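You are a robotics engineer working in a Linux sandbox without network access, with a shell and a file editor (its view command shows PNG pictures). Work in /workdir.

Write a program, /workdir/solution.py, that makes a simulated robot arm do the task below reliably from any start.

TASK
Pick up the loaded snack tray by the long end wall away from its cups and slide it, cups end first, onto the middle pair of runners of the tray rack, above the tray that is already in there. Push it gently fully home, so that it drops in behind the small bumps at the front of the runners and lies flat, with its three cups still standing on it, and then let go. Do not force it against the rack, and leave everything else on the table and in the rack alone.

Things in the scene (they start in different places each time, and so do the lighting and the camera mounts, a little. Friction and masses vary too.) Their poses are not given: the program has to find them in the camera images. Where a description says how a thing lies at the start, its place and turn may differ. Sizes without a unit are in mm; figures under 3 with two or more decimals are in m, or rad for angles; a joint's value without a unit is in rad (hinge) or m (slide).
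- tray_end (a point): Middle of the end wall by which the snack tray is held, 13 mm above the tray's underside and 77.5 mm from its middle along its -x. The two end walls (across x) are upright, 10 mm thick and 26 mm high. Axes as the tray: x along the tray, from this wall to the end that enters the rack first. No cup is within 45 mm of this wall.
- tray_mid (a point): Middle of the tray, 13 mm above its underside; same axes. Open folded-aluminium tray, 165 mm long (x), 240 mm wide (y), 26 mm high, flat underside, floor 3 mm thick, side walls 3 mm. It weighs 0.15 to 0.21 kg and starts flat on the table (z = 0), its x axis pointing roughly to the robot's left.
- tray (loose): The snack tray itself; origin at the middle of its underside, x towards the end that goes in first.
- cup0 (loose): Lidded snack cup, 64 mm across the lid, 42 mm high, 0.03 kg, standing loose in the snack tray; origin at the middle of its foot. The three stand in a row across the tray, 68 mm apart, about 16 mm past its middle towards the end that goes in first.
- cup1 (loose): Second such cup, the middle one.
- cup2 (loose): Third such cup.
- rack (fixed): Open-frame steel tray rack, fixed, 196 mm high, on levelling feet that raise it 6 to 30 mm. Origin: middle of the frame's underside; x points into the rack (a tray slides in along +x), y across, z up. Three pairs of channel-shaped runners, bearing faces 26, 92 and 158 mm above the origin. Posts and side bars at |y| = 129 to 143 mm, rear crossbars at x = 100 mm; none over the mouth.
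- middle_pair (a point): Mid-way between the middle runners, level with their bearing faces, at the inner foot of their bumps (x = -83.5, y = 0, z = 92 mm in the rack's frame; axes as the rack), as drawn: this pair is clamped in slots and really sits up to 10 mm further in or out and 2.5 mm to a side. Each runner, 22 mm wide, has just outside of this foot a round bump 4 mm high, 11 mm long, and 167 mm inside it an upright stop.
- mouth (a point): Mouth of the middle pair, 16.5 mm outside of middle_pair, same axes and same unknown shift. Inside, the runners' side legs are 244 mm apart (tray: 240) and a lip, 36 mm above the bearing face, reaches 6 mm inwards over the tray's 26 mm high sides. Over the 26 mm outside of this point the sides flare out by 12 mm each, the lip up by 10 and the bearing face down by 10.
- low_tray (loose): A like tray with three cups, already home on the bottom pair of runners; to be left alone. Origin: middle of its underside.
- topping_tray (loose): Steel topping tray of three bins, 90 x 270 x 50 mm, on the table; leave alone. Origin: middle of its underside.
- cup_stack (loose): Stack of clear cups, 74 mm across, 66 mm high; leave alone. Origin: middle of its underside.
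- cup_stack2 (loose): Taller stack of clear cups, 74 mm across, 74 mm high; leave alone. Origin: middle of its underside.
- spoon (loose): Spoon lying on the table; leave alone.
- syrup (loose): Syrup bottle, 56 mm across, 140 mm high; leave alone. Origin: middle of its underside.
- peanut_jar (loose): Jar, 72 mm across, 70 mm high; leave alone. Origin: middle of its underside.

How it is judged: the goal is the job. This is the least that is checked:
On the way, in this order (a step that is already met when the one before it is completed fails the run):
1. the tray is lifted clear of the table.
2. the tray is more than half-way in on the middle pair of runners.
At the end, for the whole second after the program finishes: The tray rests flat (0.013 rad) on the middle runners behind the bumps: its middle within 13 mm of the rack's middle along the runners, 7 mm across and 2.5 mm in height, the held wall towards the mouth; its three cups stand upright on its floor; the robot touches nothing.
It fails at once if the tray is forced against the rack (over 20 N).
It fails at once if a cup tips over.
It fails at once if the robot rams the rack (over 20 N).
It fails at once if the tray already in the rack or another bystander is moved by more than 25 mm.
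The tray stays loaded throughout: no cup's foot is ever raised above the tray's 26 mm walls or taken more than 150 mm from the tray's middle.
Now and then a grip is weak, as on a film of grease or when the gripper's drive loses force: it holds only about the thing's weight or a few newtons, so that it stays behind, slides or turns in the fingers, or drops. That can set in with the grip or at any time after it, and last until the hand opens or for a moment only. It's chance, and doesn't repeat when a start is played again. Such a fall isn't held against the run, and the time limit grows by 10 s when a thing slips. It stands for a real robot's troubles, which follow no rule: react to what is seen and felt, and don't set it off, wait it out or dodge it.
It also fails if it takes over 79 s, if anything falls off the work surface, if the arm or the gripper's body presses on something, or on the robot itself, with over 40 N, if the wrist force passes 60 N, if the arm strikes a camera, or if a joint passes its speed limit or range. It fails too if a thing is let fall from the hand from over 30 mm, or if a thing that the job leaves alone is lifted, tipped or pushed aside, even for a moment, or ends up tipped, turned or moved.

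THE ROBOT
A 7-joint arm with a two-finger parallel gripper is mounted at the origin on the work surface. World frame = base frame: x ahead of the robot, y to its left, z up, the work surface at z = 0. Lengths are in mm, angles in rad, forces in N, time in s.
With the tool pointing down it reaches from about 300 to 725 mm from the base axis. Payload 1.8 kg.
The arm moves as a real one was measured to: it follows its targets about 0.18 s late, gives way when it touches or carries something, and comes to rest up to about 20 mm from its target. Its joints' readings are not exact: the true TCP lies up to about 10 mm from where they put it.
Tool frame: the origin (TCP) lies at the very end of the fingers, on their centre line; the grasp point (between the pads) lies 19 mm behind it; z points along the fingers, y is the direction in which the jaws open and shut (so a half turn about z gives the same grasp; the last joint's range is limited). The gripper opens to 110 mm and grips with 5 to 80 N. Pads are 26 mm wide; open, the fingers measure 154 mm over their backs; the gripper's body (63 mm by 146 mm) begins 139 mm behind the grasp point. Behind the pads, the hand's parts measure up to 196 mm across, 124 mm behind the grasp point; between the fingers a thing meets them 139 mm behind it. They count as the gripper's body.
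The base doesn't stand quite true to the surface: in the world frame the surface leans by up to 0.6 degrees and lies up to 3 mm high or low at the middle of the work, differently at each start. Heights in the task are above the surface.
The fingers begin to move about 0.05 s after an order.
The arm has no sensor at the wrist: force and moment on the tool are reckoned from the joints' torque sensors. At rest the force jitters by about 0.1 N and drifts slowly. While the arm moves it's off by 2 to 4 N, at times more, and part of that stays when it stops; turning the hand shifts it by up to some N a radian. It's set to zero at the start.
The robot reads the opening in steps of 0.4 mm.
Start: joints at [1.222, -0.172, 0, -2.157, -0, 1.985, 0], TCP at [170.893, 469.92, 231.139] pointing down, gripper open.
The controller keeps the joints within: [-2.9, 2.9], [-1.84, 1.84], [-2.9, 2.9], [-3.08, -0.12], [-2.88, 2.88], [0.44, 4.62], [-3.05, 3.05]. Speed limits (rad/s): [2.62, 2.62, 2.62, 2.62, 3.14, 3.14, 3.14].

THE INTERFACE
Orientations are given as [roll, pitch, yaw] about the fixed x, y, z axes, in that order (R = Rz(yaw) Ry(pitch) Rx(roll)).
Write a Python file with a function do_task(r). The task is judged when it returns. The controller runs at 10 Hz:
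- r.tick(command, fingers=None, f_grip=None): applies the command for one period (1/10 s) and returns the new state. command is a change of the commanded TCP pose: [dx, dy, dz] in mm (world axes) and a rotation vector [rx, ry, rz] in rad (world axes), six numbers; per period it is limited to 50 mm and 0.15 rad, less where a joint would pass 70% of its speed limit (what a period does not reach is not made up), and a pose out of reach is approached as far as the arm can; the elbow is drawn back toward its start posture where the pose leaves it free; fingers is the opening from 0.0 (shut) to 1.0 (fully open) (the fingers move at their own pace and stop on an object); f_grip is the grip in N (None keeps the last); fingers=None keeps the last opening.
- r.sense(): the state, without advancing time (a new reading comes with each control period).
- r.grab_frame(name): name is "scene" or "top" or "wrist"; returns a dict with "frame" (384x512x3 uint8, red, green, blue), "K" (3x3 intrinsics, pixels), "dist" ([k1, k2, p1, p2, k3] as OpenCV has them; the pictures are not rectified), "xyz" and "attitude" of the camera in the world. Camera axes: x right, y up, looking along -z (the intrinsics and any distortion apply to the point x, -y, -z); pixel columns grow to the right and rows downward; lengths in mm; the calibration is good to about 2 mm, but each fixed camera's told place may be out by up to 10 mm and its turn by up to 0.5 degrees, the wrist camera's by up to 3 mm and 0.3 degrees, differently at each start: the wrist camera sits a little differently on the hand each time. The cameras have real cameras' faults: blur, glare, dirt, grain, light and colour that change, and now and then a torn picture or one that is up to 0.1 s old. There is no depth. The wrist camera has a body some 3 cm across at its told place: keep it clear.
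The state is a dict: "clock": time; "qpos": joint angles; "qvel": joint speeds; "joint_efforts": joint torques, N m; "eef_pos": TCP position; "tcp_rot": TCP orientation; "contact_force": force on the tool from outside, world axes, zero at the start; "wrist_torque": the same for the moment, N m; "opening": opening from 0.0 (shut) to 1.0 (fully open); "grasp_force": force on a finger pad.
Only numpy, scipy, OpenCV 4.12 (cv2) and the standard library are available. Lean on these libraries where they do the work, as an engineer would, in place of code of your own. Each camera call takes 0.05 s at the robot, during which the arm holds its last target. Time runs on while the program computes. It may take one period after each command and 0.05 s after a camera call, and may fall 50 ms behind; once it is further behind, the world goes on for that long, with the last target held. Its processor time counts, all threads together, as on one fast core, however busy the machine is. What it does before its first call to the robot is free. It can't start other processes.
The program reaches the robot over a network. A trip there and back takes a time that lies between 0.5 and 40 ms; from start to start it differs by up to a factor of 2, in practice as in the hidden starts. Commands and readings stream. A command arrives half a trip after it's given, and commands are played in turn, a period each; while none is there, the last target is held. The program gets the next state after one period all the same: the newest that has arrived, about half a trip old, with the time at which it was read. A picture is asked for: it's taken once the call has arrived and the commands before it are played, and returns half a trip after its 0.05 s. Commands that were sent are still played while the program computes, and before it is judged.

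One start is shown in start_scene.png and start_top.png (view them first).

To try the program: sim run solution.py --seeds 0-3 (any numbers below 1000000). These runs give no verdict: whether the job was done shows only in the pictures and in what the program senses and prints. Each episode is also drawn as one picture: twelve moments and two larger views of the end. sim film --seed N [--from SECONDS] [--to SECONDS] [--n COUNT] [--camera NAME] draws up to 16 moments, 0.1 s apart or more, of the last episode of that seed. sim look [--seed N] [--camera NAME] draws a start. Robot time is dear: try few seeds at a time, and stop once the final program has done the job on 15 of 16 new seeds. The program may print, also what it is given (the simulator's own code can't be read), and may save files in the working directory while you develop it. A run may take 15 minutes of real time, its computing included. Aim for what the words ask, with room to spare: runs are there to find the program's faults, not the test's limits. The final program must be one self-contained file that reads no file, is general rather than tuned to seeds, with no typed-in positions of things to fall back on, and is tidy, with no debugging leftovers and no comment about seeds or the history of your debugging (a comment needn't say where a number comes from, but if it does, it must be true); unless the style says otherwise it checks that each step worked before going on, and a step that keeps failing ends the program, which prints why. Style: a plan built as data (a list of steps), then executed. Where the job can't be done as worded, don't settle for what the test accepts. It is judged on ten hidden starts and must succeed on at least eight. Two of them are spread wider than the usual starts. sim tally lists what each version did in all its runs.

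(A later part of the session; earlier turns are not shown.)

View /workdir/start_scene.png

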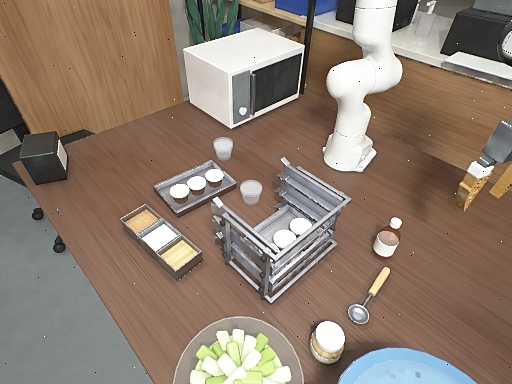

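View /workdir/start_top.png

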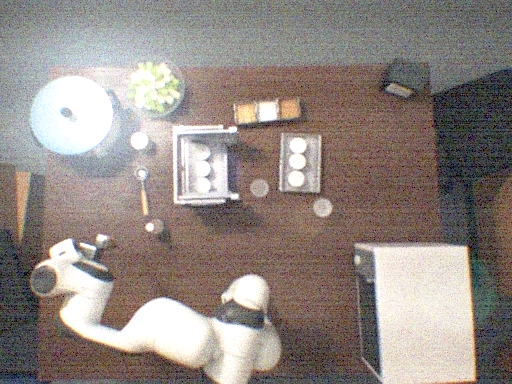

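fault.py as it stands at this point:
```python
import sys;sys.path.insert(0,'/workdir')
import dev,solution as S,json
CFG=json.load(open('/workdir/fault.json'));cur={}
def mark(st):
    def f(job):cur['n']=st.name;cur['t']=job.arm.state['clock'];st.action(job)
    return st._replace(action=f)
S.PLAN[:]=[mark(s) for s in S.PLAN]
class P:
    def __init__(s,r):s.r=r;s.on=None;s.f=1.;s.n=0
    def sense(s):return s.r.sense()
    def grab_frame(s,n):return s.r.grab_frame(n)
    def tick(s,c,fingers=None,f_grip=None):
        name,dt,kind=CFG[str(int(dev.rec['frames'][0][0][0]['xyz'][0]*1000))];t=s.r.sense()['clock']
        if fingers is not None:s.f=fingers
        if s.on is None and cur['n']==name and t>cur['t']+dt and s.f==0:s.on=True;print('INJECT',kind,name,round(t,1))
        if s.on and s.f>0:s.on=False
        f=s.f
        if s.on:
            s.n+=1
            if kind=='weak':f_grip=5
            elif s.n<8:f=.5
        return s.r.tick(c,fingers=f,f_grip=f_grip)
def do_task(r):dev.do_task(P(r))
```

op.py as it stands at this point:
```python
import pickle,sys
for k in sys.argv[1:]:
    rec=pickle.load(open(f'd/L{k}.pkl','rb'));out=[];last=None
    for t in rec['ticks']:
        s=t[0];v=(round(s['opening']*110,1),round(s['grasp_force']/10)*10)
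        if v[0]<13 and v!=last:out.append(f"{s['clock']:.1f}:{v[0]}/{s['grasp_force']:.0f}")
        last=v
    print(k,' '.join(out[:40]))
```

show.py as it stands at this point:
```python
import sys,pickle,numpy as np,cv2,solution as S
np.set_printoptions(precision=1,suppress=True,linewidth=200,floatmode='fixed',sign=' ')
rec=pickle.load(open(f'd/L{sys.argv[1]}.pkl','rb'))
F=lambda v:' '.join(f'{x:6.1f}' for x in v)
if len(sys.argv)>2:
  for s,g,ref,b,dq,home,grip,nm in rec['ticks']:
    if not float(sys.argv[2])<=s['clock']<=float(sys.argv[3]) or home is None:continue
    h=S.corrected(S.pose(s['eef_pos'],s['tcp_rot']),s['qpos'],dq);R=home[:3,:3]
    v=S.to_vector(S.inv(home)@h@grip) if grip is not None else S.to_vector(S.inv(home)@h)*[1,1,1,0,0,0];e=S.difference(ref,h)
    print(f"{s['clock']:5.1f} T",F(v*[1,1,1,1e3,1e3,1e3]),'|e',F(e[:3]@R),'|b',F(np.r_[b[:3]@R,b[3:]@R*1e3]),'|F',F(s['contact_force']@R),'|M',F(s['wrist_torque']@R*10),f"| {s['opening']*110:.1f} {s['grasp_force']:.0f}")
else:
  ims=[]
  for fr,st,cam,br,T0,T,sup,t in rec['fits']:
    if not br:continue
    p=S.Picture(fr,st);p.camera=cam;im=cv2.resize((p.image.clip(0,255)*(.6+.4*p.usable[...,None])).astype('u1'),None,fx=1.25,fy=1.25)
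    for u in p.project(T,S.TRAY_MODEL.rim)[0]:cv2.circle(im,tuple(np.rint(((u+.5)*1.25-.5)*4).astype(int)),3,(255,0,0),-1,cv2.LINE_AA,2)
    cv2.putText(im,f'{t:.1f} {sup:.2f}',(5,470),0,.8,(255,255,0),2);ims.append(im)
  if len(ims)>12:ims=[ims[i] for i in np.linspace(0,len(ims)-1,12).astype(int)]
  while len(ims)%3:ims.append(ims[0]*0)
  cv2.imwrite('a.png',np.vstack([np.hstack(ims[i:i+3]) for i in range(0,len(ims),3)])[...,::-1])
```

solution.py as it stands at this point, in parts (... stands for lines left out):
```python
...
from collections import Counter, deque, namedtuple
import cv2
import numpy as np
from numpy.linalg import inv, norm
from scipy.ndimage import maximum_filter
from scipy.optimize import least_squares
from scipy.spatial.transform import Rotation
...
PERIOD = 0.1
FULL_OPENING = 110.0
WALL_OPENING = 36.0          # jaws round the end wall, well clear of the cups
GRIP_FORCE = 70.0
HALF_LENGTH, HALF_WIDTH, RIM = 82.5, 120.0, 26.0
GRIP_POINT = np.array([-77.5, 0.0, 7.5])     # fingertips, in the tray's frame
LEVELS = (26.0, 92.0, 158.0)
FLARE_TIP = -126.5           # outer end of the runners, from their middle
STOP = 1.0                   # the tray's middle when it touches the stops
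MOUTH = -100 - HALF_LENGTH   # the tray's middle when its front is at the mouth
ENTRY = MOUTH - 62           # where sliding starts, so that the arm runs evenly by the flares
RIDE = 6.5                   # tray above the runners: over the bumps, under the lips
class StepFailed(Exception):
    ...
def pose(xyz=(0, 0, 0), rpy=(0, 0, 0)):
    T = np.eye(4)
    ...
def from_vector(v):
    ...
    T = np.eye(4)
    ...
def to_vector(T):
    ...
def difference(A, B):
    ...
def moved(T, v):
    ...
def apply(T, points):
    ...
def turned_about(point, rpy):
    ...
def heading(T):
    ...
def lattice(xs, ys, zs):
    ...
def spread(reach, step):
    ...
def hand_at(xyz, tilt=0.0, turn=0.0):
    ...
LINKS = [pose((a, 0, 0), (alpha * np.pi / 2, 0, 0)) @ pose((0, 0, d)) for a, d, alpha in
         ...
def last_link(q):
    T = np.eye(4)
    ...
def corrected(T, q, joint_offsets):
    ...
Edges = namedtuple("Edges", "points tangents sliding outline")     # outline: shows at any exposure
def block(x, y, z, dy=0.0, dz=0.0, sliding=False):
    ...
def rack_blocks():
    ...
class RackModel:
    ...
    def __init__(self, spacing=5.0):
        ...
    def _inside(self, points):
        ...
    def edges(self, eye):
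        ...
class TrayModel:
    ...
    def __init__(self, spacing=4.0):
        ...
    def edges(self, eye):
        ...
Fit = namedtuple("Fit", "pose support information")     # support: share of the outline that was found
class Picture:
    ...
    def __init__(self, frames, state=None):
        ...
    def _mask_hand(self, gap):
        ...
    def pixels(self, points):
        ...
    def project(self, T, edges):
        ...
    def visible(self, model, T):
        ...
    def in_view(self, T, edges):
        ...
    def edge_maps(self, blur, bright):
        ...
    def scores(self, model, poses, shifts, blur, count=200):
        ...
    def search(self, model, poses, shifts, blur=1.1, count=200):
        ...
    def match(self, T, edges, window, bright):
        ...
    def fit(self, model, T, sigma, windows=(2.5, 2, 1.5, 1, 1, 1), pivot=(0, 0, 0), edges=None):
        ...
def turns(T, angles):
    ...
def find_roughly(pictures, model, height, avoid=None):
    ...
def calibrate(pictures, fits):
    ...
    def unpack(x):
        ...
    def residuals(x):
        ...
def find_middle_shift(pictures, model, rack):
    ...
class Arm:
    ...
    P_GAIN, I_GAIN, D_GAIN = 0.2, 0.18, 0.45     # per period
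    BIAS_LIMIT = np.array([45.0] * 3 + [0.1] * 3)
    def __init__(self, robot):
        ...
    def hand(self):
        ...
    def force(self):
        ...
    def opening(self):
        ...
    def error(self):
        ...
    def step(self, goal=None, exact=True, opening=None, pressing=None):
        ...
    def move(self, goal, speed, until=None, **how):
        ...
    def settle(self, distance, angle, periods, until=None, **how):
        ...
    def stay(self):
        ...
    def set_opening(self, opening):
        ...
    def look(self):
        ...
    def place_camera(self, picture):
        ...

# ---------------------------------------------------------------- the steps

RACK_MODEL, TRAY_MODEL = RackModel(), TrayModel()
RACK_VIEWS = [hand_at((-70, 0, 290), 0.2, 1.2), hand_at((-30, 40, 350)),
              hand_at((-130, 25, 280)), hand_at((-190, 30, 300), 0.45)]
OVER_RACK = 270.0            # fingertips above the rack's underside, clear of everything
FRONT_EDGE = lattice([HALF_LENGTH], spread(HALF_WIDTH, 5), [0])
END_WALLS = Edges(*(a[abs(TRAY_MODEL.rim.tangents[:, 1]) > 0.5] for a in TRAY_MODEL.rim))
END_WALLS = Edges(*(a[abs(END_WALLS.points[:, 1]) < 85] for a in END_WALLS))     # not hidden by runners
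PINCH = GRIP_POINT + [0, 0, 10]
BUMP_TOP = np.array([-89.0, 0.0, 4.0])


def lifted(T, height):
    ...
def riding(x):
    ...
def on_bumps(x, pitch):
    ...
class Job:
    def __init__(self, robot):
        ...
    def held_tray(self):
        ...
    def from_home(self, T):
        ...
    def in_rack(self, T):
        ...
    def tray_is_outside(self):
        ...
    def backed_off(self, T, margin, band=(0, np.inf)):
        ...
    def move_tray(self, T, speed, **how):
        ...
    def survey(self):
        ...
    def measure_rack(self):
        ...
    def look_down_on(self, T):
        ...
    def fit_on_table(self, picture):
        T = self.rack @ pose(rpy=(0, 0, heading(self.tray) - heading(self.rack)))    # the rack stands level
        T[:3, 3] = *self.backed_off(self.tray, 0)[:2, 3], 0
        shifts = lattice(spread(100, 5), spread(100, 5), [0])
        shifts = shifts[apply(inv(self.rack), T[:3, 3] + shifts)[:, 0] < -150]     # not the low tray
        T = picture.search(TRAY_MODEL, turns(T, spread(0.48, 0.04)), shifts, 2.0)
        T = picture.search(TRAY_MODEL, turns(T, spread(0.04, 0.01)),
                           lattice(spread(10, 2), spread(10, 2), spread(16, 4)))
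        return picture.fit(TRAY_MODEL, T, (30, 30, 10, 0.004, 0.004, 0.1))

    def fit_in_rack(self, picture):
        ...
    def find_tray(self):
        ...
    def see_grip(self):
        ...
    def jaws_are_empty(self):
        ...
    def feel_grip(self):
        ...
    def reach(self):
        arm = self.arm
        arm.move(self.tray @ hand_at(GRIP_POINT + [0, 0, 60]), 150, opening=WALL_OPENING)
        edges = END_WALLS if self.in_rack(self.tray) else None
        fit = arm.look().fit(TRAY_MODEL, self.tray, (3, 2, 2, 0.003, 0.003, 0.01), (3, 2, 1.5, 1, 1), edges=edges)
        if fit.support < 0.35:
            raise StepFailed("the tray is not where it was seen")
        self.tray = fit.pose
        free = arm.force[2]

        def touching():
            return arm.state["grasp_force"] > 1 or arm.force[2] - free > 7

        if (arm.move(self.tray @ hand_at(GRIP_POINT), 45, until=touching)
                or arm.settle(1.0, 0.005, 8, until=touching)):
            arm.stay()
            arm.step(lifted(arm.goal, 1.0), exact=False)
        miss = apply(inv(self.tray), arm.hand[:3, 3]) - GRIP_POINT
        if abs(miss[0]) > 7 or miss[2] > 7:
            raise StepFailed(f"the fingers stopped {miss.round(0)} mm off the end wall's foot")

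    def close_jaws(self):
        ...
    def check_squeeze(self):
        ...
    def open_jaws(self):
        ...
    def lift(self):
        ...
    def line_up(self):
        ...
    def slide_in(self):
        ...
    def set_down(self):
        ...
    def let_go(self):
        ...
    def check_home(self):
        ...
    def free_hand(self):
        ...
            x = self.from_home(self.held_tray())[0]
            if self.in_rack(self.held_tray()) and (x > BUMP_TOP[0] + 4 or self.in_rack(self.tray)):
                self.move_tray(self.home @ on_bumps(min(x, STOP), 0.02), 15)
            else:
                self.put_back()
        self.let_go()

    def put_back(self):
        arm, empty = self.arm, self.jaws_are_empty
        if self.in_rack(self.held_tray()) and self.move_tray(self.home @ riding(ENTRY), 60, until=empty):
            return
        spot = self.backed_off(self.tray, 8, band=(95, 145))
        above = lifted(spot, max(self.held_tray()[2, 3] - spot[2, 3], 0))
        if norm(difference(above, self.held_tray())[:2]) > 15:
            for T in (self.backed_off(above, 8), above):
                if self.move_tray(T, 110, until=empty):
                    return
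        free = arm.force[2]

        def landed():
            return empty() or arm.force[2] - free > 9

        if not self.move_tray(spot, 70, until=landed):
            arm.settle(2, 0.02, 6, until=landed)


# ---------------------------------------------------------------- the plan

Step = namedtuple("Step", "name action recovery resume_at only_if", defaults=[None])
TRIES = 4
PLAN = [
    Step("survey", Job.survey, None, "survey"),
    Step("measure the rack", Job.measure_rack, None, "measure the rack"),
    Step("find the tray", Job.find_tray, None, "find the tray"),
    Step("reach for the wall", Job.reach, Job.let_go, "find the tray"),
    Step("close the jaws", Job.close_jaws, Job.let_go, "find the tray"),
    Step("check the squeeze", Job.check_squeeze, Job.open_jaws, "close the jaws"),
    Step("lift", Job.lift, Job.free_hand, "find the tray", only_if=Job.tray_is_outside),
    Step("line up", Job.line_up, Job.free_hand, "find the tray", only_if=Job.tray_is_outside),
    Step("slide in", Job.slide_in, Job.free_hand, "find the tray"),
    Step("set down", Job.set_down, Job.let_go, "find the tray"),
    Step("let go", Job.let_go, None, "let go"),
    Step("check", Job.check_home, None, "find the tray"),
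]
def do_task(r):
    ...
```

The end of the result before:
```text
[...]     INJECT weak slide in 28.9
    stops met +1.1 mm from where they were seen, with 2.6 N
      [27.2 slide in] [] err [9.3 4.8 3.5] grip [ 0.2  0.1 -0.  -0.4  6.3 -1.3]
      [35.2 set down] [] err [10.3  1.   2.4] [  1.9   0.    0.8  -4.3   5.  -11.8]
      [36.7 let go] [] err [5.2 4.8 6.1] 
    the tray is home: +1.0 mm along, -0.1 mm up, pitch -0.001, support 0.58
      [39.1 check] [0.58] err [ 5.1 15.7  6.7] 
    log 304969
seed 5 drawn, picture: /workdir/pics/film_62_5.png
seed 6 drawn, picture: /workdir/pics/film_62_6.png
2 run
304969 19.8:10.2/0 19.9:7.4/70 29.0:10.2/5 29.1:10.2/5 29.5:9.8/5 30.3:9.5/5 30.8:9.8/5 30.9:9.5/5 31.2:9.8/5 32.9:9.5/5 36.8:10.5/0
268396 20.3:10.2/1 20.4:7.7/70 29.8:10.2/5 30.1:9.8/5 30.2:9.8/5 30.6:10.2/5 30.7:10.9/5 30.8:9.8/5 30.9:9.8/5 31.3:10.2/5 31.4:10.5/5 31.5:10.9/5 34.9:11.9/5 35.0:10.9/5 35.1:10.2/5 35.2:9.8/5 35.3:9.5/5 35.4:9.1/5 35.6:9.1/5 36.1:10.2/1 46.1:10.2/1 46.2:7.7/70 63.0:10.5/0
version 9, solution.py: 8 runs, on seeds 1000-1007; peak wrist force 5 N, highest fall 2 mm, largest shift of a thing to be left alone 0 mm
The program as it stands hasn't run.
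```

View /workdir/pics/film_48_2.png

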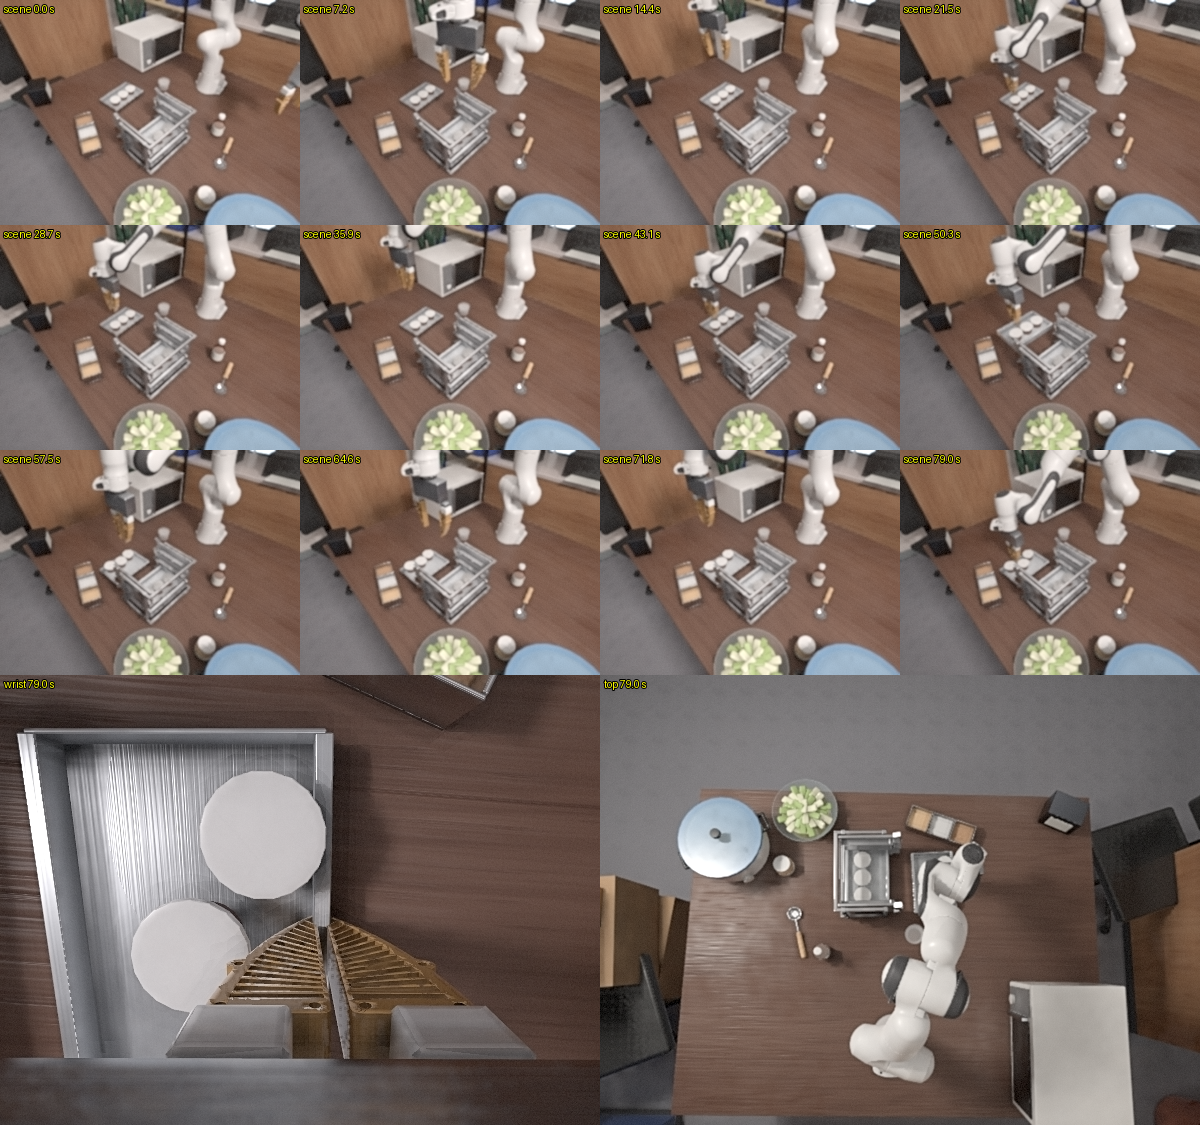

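```bash
cd /workdir; sim tally | tail -4; python3 - <<'E'
import cv2,numpy as np,pickle
rows=[]
for f,k in(('52_0',278800),('48_6',304969),('62_5',268396),('48_4',267440)):
    a=cv2.imread(f'pics/film_{f}.png')
    c=lambda i:cv2.resize(a[i//4*225+50:i//4*225+185,i%4*300+50:i%4*300+220],(425,338),interpolation=cv2.INTER_CUBIC)
    rows.append(np.hstack([c(0),c(5),c(11),cv2.resize(a[760:1000,780:1080],(425,338))]))
cv2.imwrite('a.png',np.vstack(rows))
E
```

View /workdir/a.png

```text
version 7, fault.py: 4 runs, on seeds 1,3,5,12; peak wrist force 10 N, highest fall 32 mm, largest shift of a thing to be left alone 0 mm
version 8, fault.py: 8 runs, on seeds 0,2,4-6; peak wrist force 12 N, highest fall 39 mm, largest shift of a thing to be left alone 123 mm
version 9, solution.py: 8 runs, on seeds 1000-1007; peak wrist force 5 N, highest fall 2 mm, largest shift of a thing to be left alone 0 mm
The program as it stands hasn't run.
```

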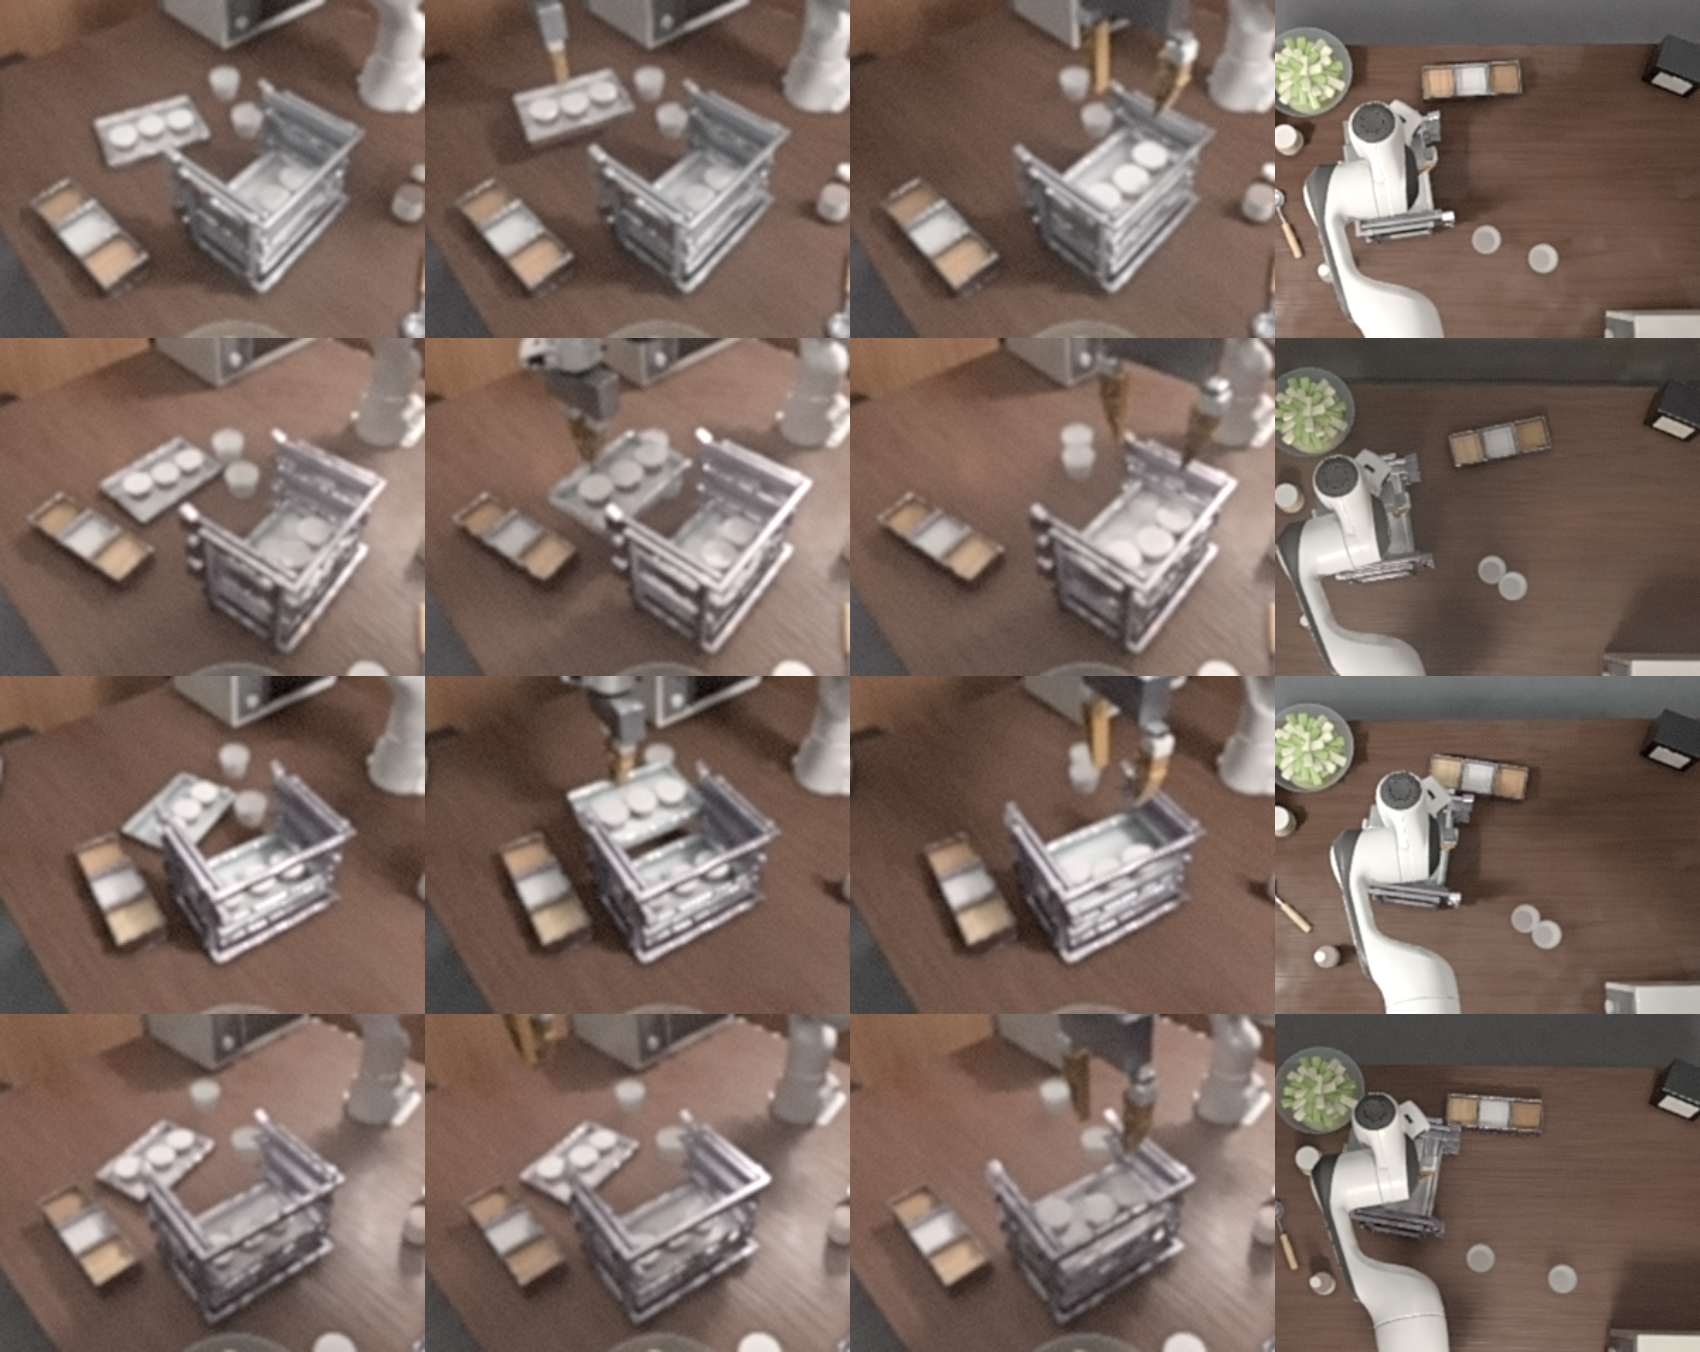

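```bash
cd /workdir; python3 - <<'E'
s=open('solution.py').read()
a=s.index("    def put_back(self):");b=s.index("        free = arm.force[2]\n\n        def landed")
s=s[:a]+'''    def put_back(self):
        """Return the tray to where it was picked up; by a high way if the jaws let it hang down."""
        arm, empty = self.arm, self.jaws_are_empty
        here, spot = self.held_tray(), self.backed_off(self.tray, 8, band=(95, 145))
        if norm(difference(spot, here)[:2]) > 15:
            way = []
            if self.in_rack(here) and self.from_home(here)[0] > MOUTH + 10:
                here = self.home @ riding(MOUTH + 10)
                way.append((here, 60))
            hanging = arm.state["grasp_force"] < LEVEL_SQUEEZE
            rise = max(spot[2, 3] + HIGH_WAY - here[2, 3], 0) if hanging else 0
            above = lifted(spot, here[2, 3] + rise - spot[2, 3])
            way += [(lifted(here, 0.6 * rise), 90), (lifted(self.backed_off(here, 8), rise), 70),
                    (self.backed_off(above, 8), 110), (above, 110)]
            for T, speed in way:
                needed = norm(difference(T @ inv(self.grip), arm.goal)) > 1
                if needed and self.move_tray(T, speed, until=empty):
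                    return
'''+s[b:]
s=s.replace("FRONT_EDGE = lattice","LEVEL_SQUEEZE = 13.0         # the least squeeze that holds the loaded tray level\nHIGH_WAY = 190.0             # height at which a hanging tray clears the cup stacks\nFRONT_EDGE = lattice")
s=s.replace("if not self.move_tray(spot, 70, until=landed)","if not self.move_tray(spot, 75, until=landed)")
open('solution.py','w').write(s)
E
echo '{"304969":["slide in",1.0,"weak"],"268396":["slide in",1.95,"weak"]}' > fault.json
sed -i 's/^class P:/class P:  # grip fault proxy/' fault.py
sim run fault.py --seeds 5,6 | grep -v 'survey\|measure the'; sim tally | tail -3
```

```text
seed 5: ran (39.28 s, 2.93 s of it while the program computed)
  peaks (forces smoothed over 0.04 s; joint_speed as a share of its limit): {'wrist_N': 10.11, 'joint_speed': 0.4}
  printed:
    rack at [555.5  49.3   2.6], middle pair shifted by [6.5 2. ], support 0.87, misfit 7.8
      [11.5 find the tray] [1.] err [ 7.  13.3 10.8] 
      [14.4 reach for the wall] [0.99] err [4.8 8.8 7.6] 
      [19.6 close the jaws] [0.99 0.99] err [0.9 1.7 1.1] tip [-77.6  -1.9   6.3] touch 70.1
      [20.7 check the squeeze] [] err [0. 0. 0.] grip [ 0. -0. -0. -0. -0.  0.]
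      [20.7 lift] [0.99 0.99] err [ 1.7  7.4 10.8] grip [-0.   0.   0.  -0.1  4.6  0.2]
      [24.0 line up] [0.96 0.96] err [2.7 6.  2.7] grip [-0.  -0.1  0.   0.1  3.8 -2.4]
    INJECT weak slide in 29.4
      [27.4 slide in] [] err [15.6  2.   2.8] grip [-0.  -0.1  0.   0.1  3.8 -2.4]
    30.4 s: 'slide in' failed: the tray is stuck 176 mm short, with [-7.3  0.3  2.3] N
      [34.0 find the tray] [0.28] err [ 4.6 14.   6.8] 
    35.7 s: 'find the tray' failed: the tray is not seen flat on the table
      [35.6 find the tray] [0.3] err [2.  6.4 5.8] 
    36.4 s: 'find the tray' failed: the tray is not seen flat on the table
      [36.3 find the tray] [0.3] err [1.3 6.3 5.8] 
    37.2 s: 'find the tray' failed: the tray is not seen flat on the table
      [37.1 find the tray] [0.31] err [1.2 6.3 5.9] 
    38.0 s: 'find the tray' failed: the tray is not seen flat on the table
    giving up: 'find the tray' failed 4 times
    log 268396
seed 6: ran (58.66 s, 2.77 s of it while the program computed)
  peaks (forces smoothed over 0.04 s; joint_speed as a share of its limit): {'wrist_N': 4.83, 'joint_speed': 0.4}
  printed:
    rack at [535.2 154.4  27.4], middle pair shifted by [5.5 0.5], support 0.83, misfit 4.5
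      [11.0 find the tray] [1.] err [12.9  7.6  9.6] 
      [13.9 reach for the wall] [1.] err [11.9  5.1  5. ] 
      [18.9 close the jaws] [1.   0.79] err [0.4 2.4 2.1] tip [-77.6  -2.5   5.4] touch 70.0
      [20.0 check the squeeze] [] err [0. 0. 0.] grip [ 0. -0. -0.  0. -0. -0.]
      [20.0 lift] [1. 1.] err [ 3.3  6.2 11.1] grip [ 0.  -0.  -0.   0.1  3.6 -0.7]
      [23.5 line up] [0.98 0.99] err [5.8 5.1 2.4] grip [ 0.2  0.1 -0.  -0.1  4.7 -1.6]
    INJECT weak slide in 27.9
      [26.8 slide in] [] err [2.5 1.4 1.3] grip [ 0.2  0.1 -0.  -0.1  4.7 -1.6]
    28.1 s: 'slide in' failed: the grip has gone weak
      [30.7 find the tray] [0.96] err [10.2 15.7  8.7] 
      [32.2 reach for the wall] [0.95] err [3.4 6.3 6.7] 
      [37.4 close the jaws] [0.93 0.93] err [0.5 1.4 1.6] tip [-77.7  -1.3   5.8] touch 70.0
      [38.5 check the squeeze] [] err [0. 0. 0.] grip [ 0. -0.  0. -0.  0.  0.]
      [38.5 lift] [0.93 0.93] err [ 2.2  6.  10.6] grip [0.1 0.  0.  0.2 9.7 1.1]
      [41.9 line up] [0.8  0.78] err [3.  5.4 1.6] grip [ 0.2  0.1  0.  -0.  11.1  0.9]
    stops met +0.7 mm from where they were seen, with 2.9 N
      [43.9 slide in] [] err [7.2 3.1 1. ] grip [ 0.2  0.1  0.  -0.  11.1  0.9]
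      [51.8 set down] [] err [9.6 1.5 2. ] [ 1.5  0.8  0.4 -3.6  6.8 -8.5]
      [53.3 let go] [] err [4.1 5.1 5.7] 
    the tray is home: +0.9 mm along, -0.1 mm up, pitch -0.001, support 0.66
      [55.7 check] [0.66] err [ 4.5 15.4  7.1] 
    log 304969
seed 5 drawn, picture: /workdir/pics/film_64_5.png
seed 6 drawn, picture: /workdir/pics/film_64_6.png
2 run
version 9, solution.py: 8 runs, on seeds 1000-1007; peak wrist force 5 N, highest fall 2 mm, largest shift of a thing to be left alone 0 mm
version 10, fault.py: 2 runs, on seeds 5-6; peak wrist force 10 N, highest fall 38 mm, largest shift of a thing to be left alone 136 mm
The program as it stands hasn't run.
```

```bash
cd /workdir; python3 op.py 304969 268396; python3 show.py 268396 29.3 32.5 | cut -c1-52,120-200 | awk 'NR%2'; sim film --seed 5 --from 29.8 --to 32.8 --n 16 --camera wrist; cp "$(ls -t pics/part* | head -1)" b.png;  sim film --seed 6 --from 27.8 --to 29.3 --n 16 --camera wrist; cp "$(ls -t pics/part* | head -1)" c.png
```

View /workdir/b.png

View /workdir/c.png

```text
304969 19.4:10.2/0 19.5:7.4/70 28.0:11.2/5 28.2:12.3/5 28.3:3.5/0 28.4:0.4/0 28.5:3.5/0 37.9:10.2/0 38.0:7.4/70 53.4:10.5/0
268396 20.1:10.2/1 20.2:7.7/70 29.6:10.2/5 29.9:9.8/5 30.4:10.2/5 30.4:11.2/5 30.6:9.8/5 30.8:10.2/5 30.9:10.2/5 30.9:10.9/5 31.1:11.9/5 31.9:3.5/0 32.0:0.4/0 32.1:3.5/0
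 29.4 T -194.8   -0.0    6.2    1.6    0.8    0.4 |e|F   -1.6   -2.0   -2.4 |M   -6.1    6.5   -1.7 | 7.7 70
 29.6 T -188.5   -0.2    6.7    0.9    1.5    0.3 |e|F   -2.2   -2.3   -1.7 |M   -6.6    7.1   -1.0 | 10.2 5
 29.8 T -183.3   -0.6    8.3   -1.4    2.1   -0.5 |e|F   -3.3   -1.3   -1.2 |M   -3.4   10.1    0.8 | 10.2 5
 29.9 T -176.8   -0.1    8.0   -0.5    2.6   -0.5 |e|F   -2.4   -2.6   -1.1 |M   -7.2    6.5   -2.0 | 9.8 5
 30.1 T -175.8   -0.2    7.4   -1.7   11.1   -1.1 |e|F   -6.2   -3.1   -0.2 |M   -8.7   19.3   -3.6 | 9.8 5
 30.4 T -175.1   -0.4    7.9   -3.2   17.8   -2.7 |e|F   -9.6   -2.7    0.0 |M   -8.4   31.3   -4.7 | 10.2 5
 30.6 T -175.9   -0.4    8.7   -4.5   29.1   -2.2 |e|F   -2.4   -3.3   -1.2 |M  -10.4    6.2   -5.8 | 9.8 5
 30.8 T -175.9   -1.6   11.6   -9.9   30.2   -2.0 |e|F   -0.2   -2.6   -2.8 |M   -8.3    1.6   -4.5 | 10.2 5
 30.9 T -175.1   -3.2   22.2  -20.7   31.0   -2.2 |e|F    0.1   -3.1   -4.7 |M  -11.4    3.1   -5.1 | 10.9 5
 31.1 T -174.0   -0.7   42.8  -16.8   28.3   -5.6 |e|F   -0.5   -2.0   -2.2 |M   -6.5    2.8   -3.1 | 13.3 5
 31.4 T -173.8   -1.9   57.6  -20.7   27.4   -7.8 |e|F   -0.8   -2.4   -0.7 |M   -7.2    2.2   -3.4 | 15.4 5
 31.6 T -176.4   -0.4   59.2  -14.9   25.8  -13.9 |e|F   -1.1   -2.5   -2.0 |M   -7.6    4.3   -2.7 | 15.8 5
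 31.8 T -185.4    1.4   64.5   -8.7   23.5  -16.5 |e|F   -0.3   -2.7   -3.0 |M   -9.0    2.6   -3.5 | 17.2 5
 31.9 T -198.8    0.6   75.9  -10.3   19.4  -12.8 |e|F    0.1   -3.1   -0.7 |M   -9.8   -0.5   -5.0 | 3.5 0
 32.1 T -291.5   -1.2   95.4    0.0   -0.0    0.0 |e|F   -1.5   -2.4    1.4 |M   -6.0    2.1   -2.5 | 3.5 0
 32.4 T -292.1   -2.4   97.9    0.0   -0.0    0.0 |e|F   -1.6   -2.8   -0.2 |M   -8.8    4.9   -2.7 | 35.0 0
picture: /workdir/pics/part_7_5.png
picture: /workdir/pics/part_8_6.png
```

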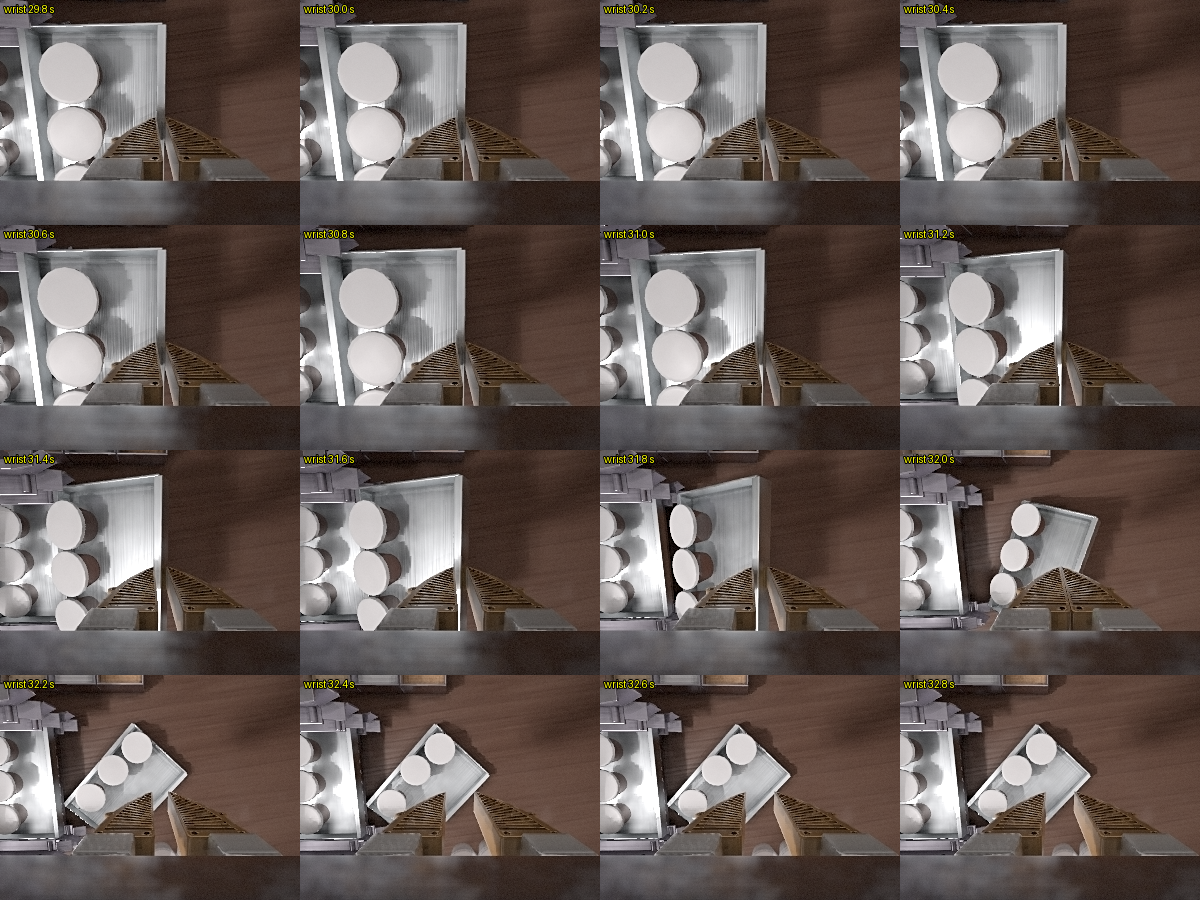

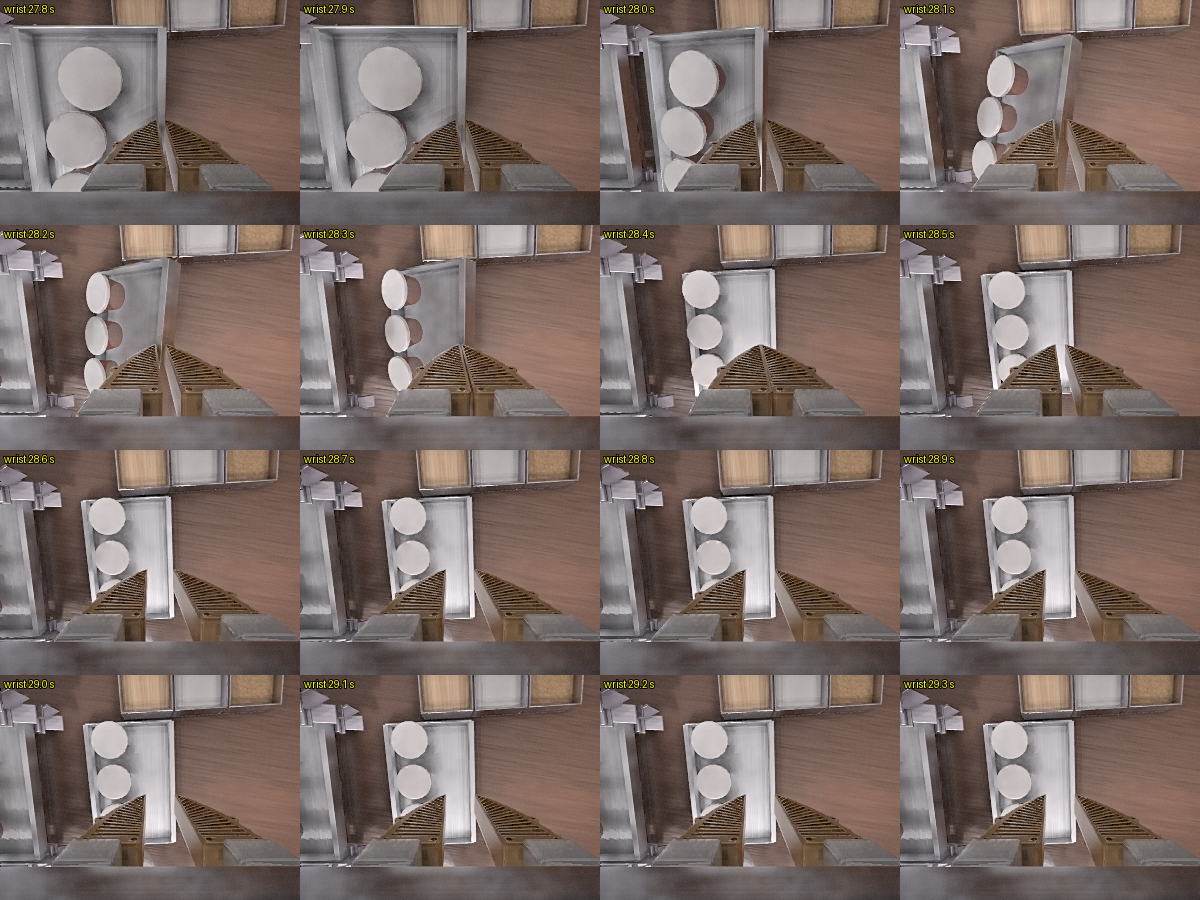

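```bash
cd /workdir; python3 - <<'E'
s=open('solution.py').read()
a=s.index("    def put_back(self):");b=s.index("        free = arm.force[2]\n\n        def landed")
s=s[:a]+'''    def put_back(self):
        """Return the tray to where it was picked up, unless it hangs down and would sweep the table."""
        arm, empty = self.arm, self.jaws_are_empty
        here, spot = self.held_tray(), self.backed_off(self.tray, 8, band=(95, 145))
        if norm(difference(spot, here)[:2]) > 15:
            clear = self.backed_off(self.home @ riding(MOUTH) if self.in_rack(here) else here, 8)
            way = [(clear, 60)]
            if arm.state["grasp_force"] < LEVEL_SQUEEZE:
                spot = lifted(clear, spot[2, 3] - clear[2, 3])
            else:
                above = lifted(spot, clear[2, 3] - spot[2, 3])
                way += [(self.backed_off(above, 8), 110), (above, 110)]
            for T, speed in way:
                needed = norm(difference(T @ inv(self.grip), arm.goal)) > 1
                if needed and self.move_tray(T, speed, until=empty):
                    return
'''+s[b:]
s=s.replace("HIGH_WAY = 190.0             # height at which a hanging tray clears the cup stacks\n","")
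assert "spread(0.48, 0.04)" in s
s=s.replace("spread(0.48, 0.04)","spread(0.8, 0.04)")
open('solution.py','w').write(s)
E
echo '{"267491":["line up",0.8,"weak"],"269431":["line up",1.6,"weak"]}' > fault.json
sed -i 's/# grip fault proxy/# proxy that weakens the grip/' fault.py
sim run fault.py --seeds 1,3 | grep -v '^      \['; sim tally | tail -2
```

```text
seed 1: ran (35.13 s, 3.1 s of it while the program computed)
  peaks (forces smoothed over 0.04 s; joint_speed as a share of its limit): {'wrist_N': 20.53, 'joint_speed': 0.4}
  printed:
    rack at [543.8 174.7  13. ], middle pair shifted by [0.  2.5], support 0.84, misfit 5.6
    INJECT weak line up 25.6
    25.8 s: 'line up' failed: the grip has gone weak
    31.5 s: 'find the tray' failed: the tray is not seen flat on the table
    32.3 s: 'find the tray' failed: the tray is not seen flat on the table
    33.0 s: 'find the tray' failed: the tray is not seen flat on the table
    33.8 s: 'find the tray' failed: the tray is not seen flat on the table
    giving up: 'find the tray' failed 4 times
    log 269431
seed 3: ran (58.1 s, 3.03 s of it while the program computed)
  peaks (forces smoothed over 0.04 s; joint_speed as a share of its limit): {'wrist_N': 7.48, 'joint_speed': 0.41}
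  printed:
    rack at [592.6 121.7   4.2], middle pair shifted by [-8.  -1.5], support 0.86, misfit 4.2
    INJECT weak line up 25.0
    25.2 s: 'line up' failed: the grip has gone weak
    stops met +0.2 mm from where they were seen, with 2.5 N
    the tray is home: +0.8 mm along, +0.0 mm up, pitch +0.000, support 0.58
    log 267491
seed 1 drawn, picture: /workdir/pics/film_66_1.png
seed 3 drawn, picture: /workdir/pics/film_66_3.png
2 run
version 11, fault.py: 2 runs, on seeds 1,3; peak wrist force 20 N, highest fall 35 mm, largest shift of a thing to be left alone 11 mm
The program as it stands hasn't run.
```

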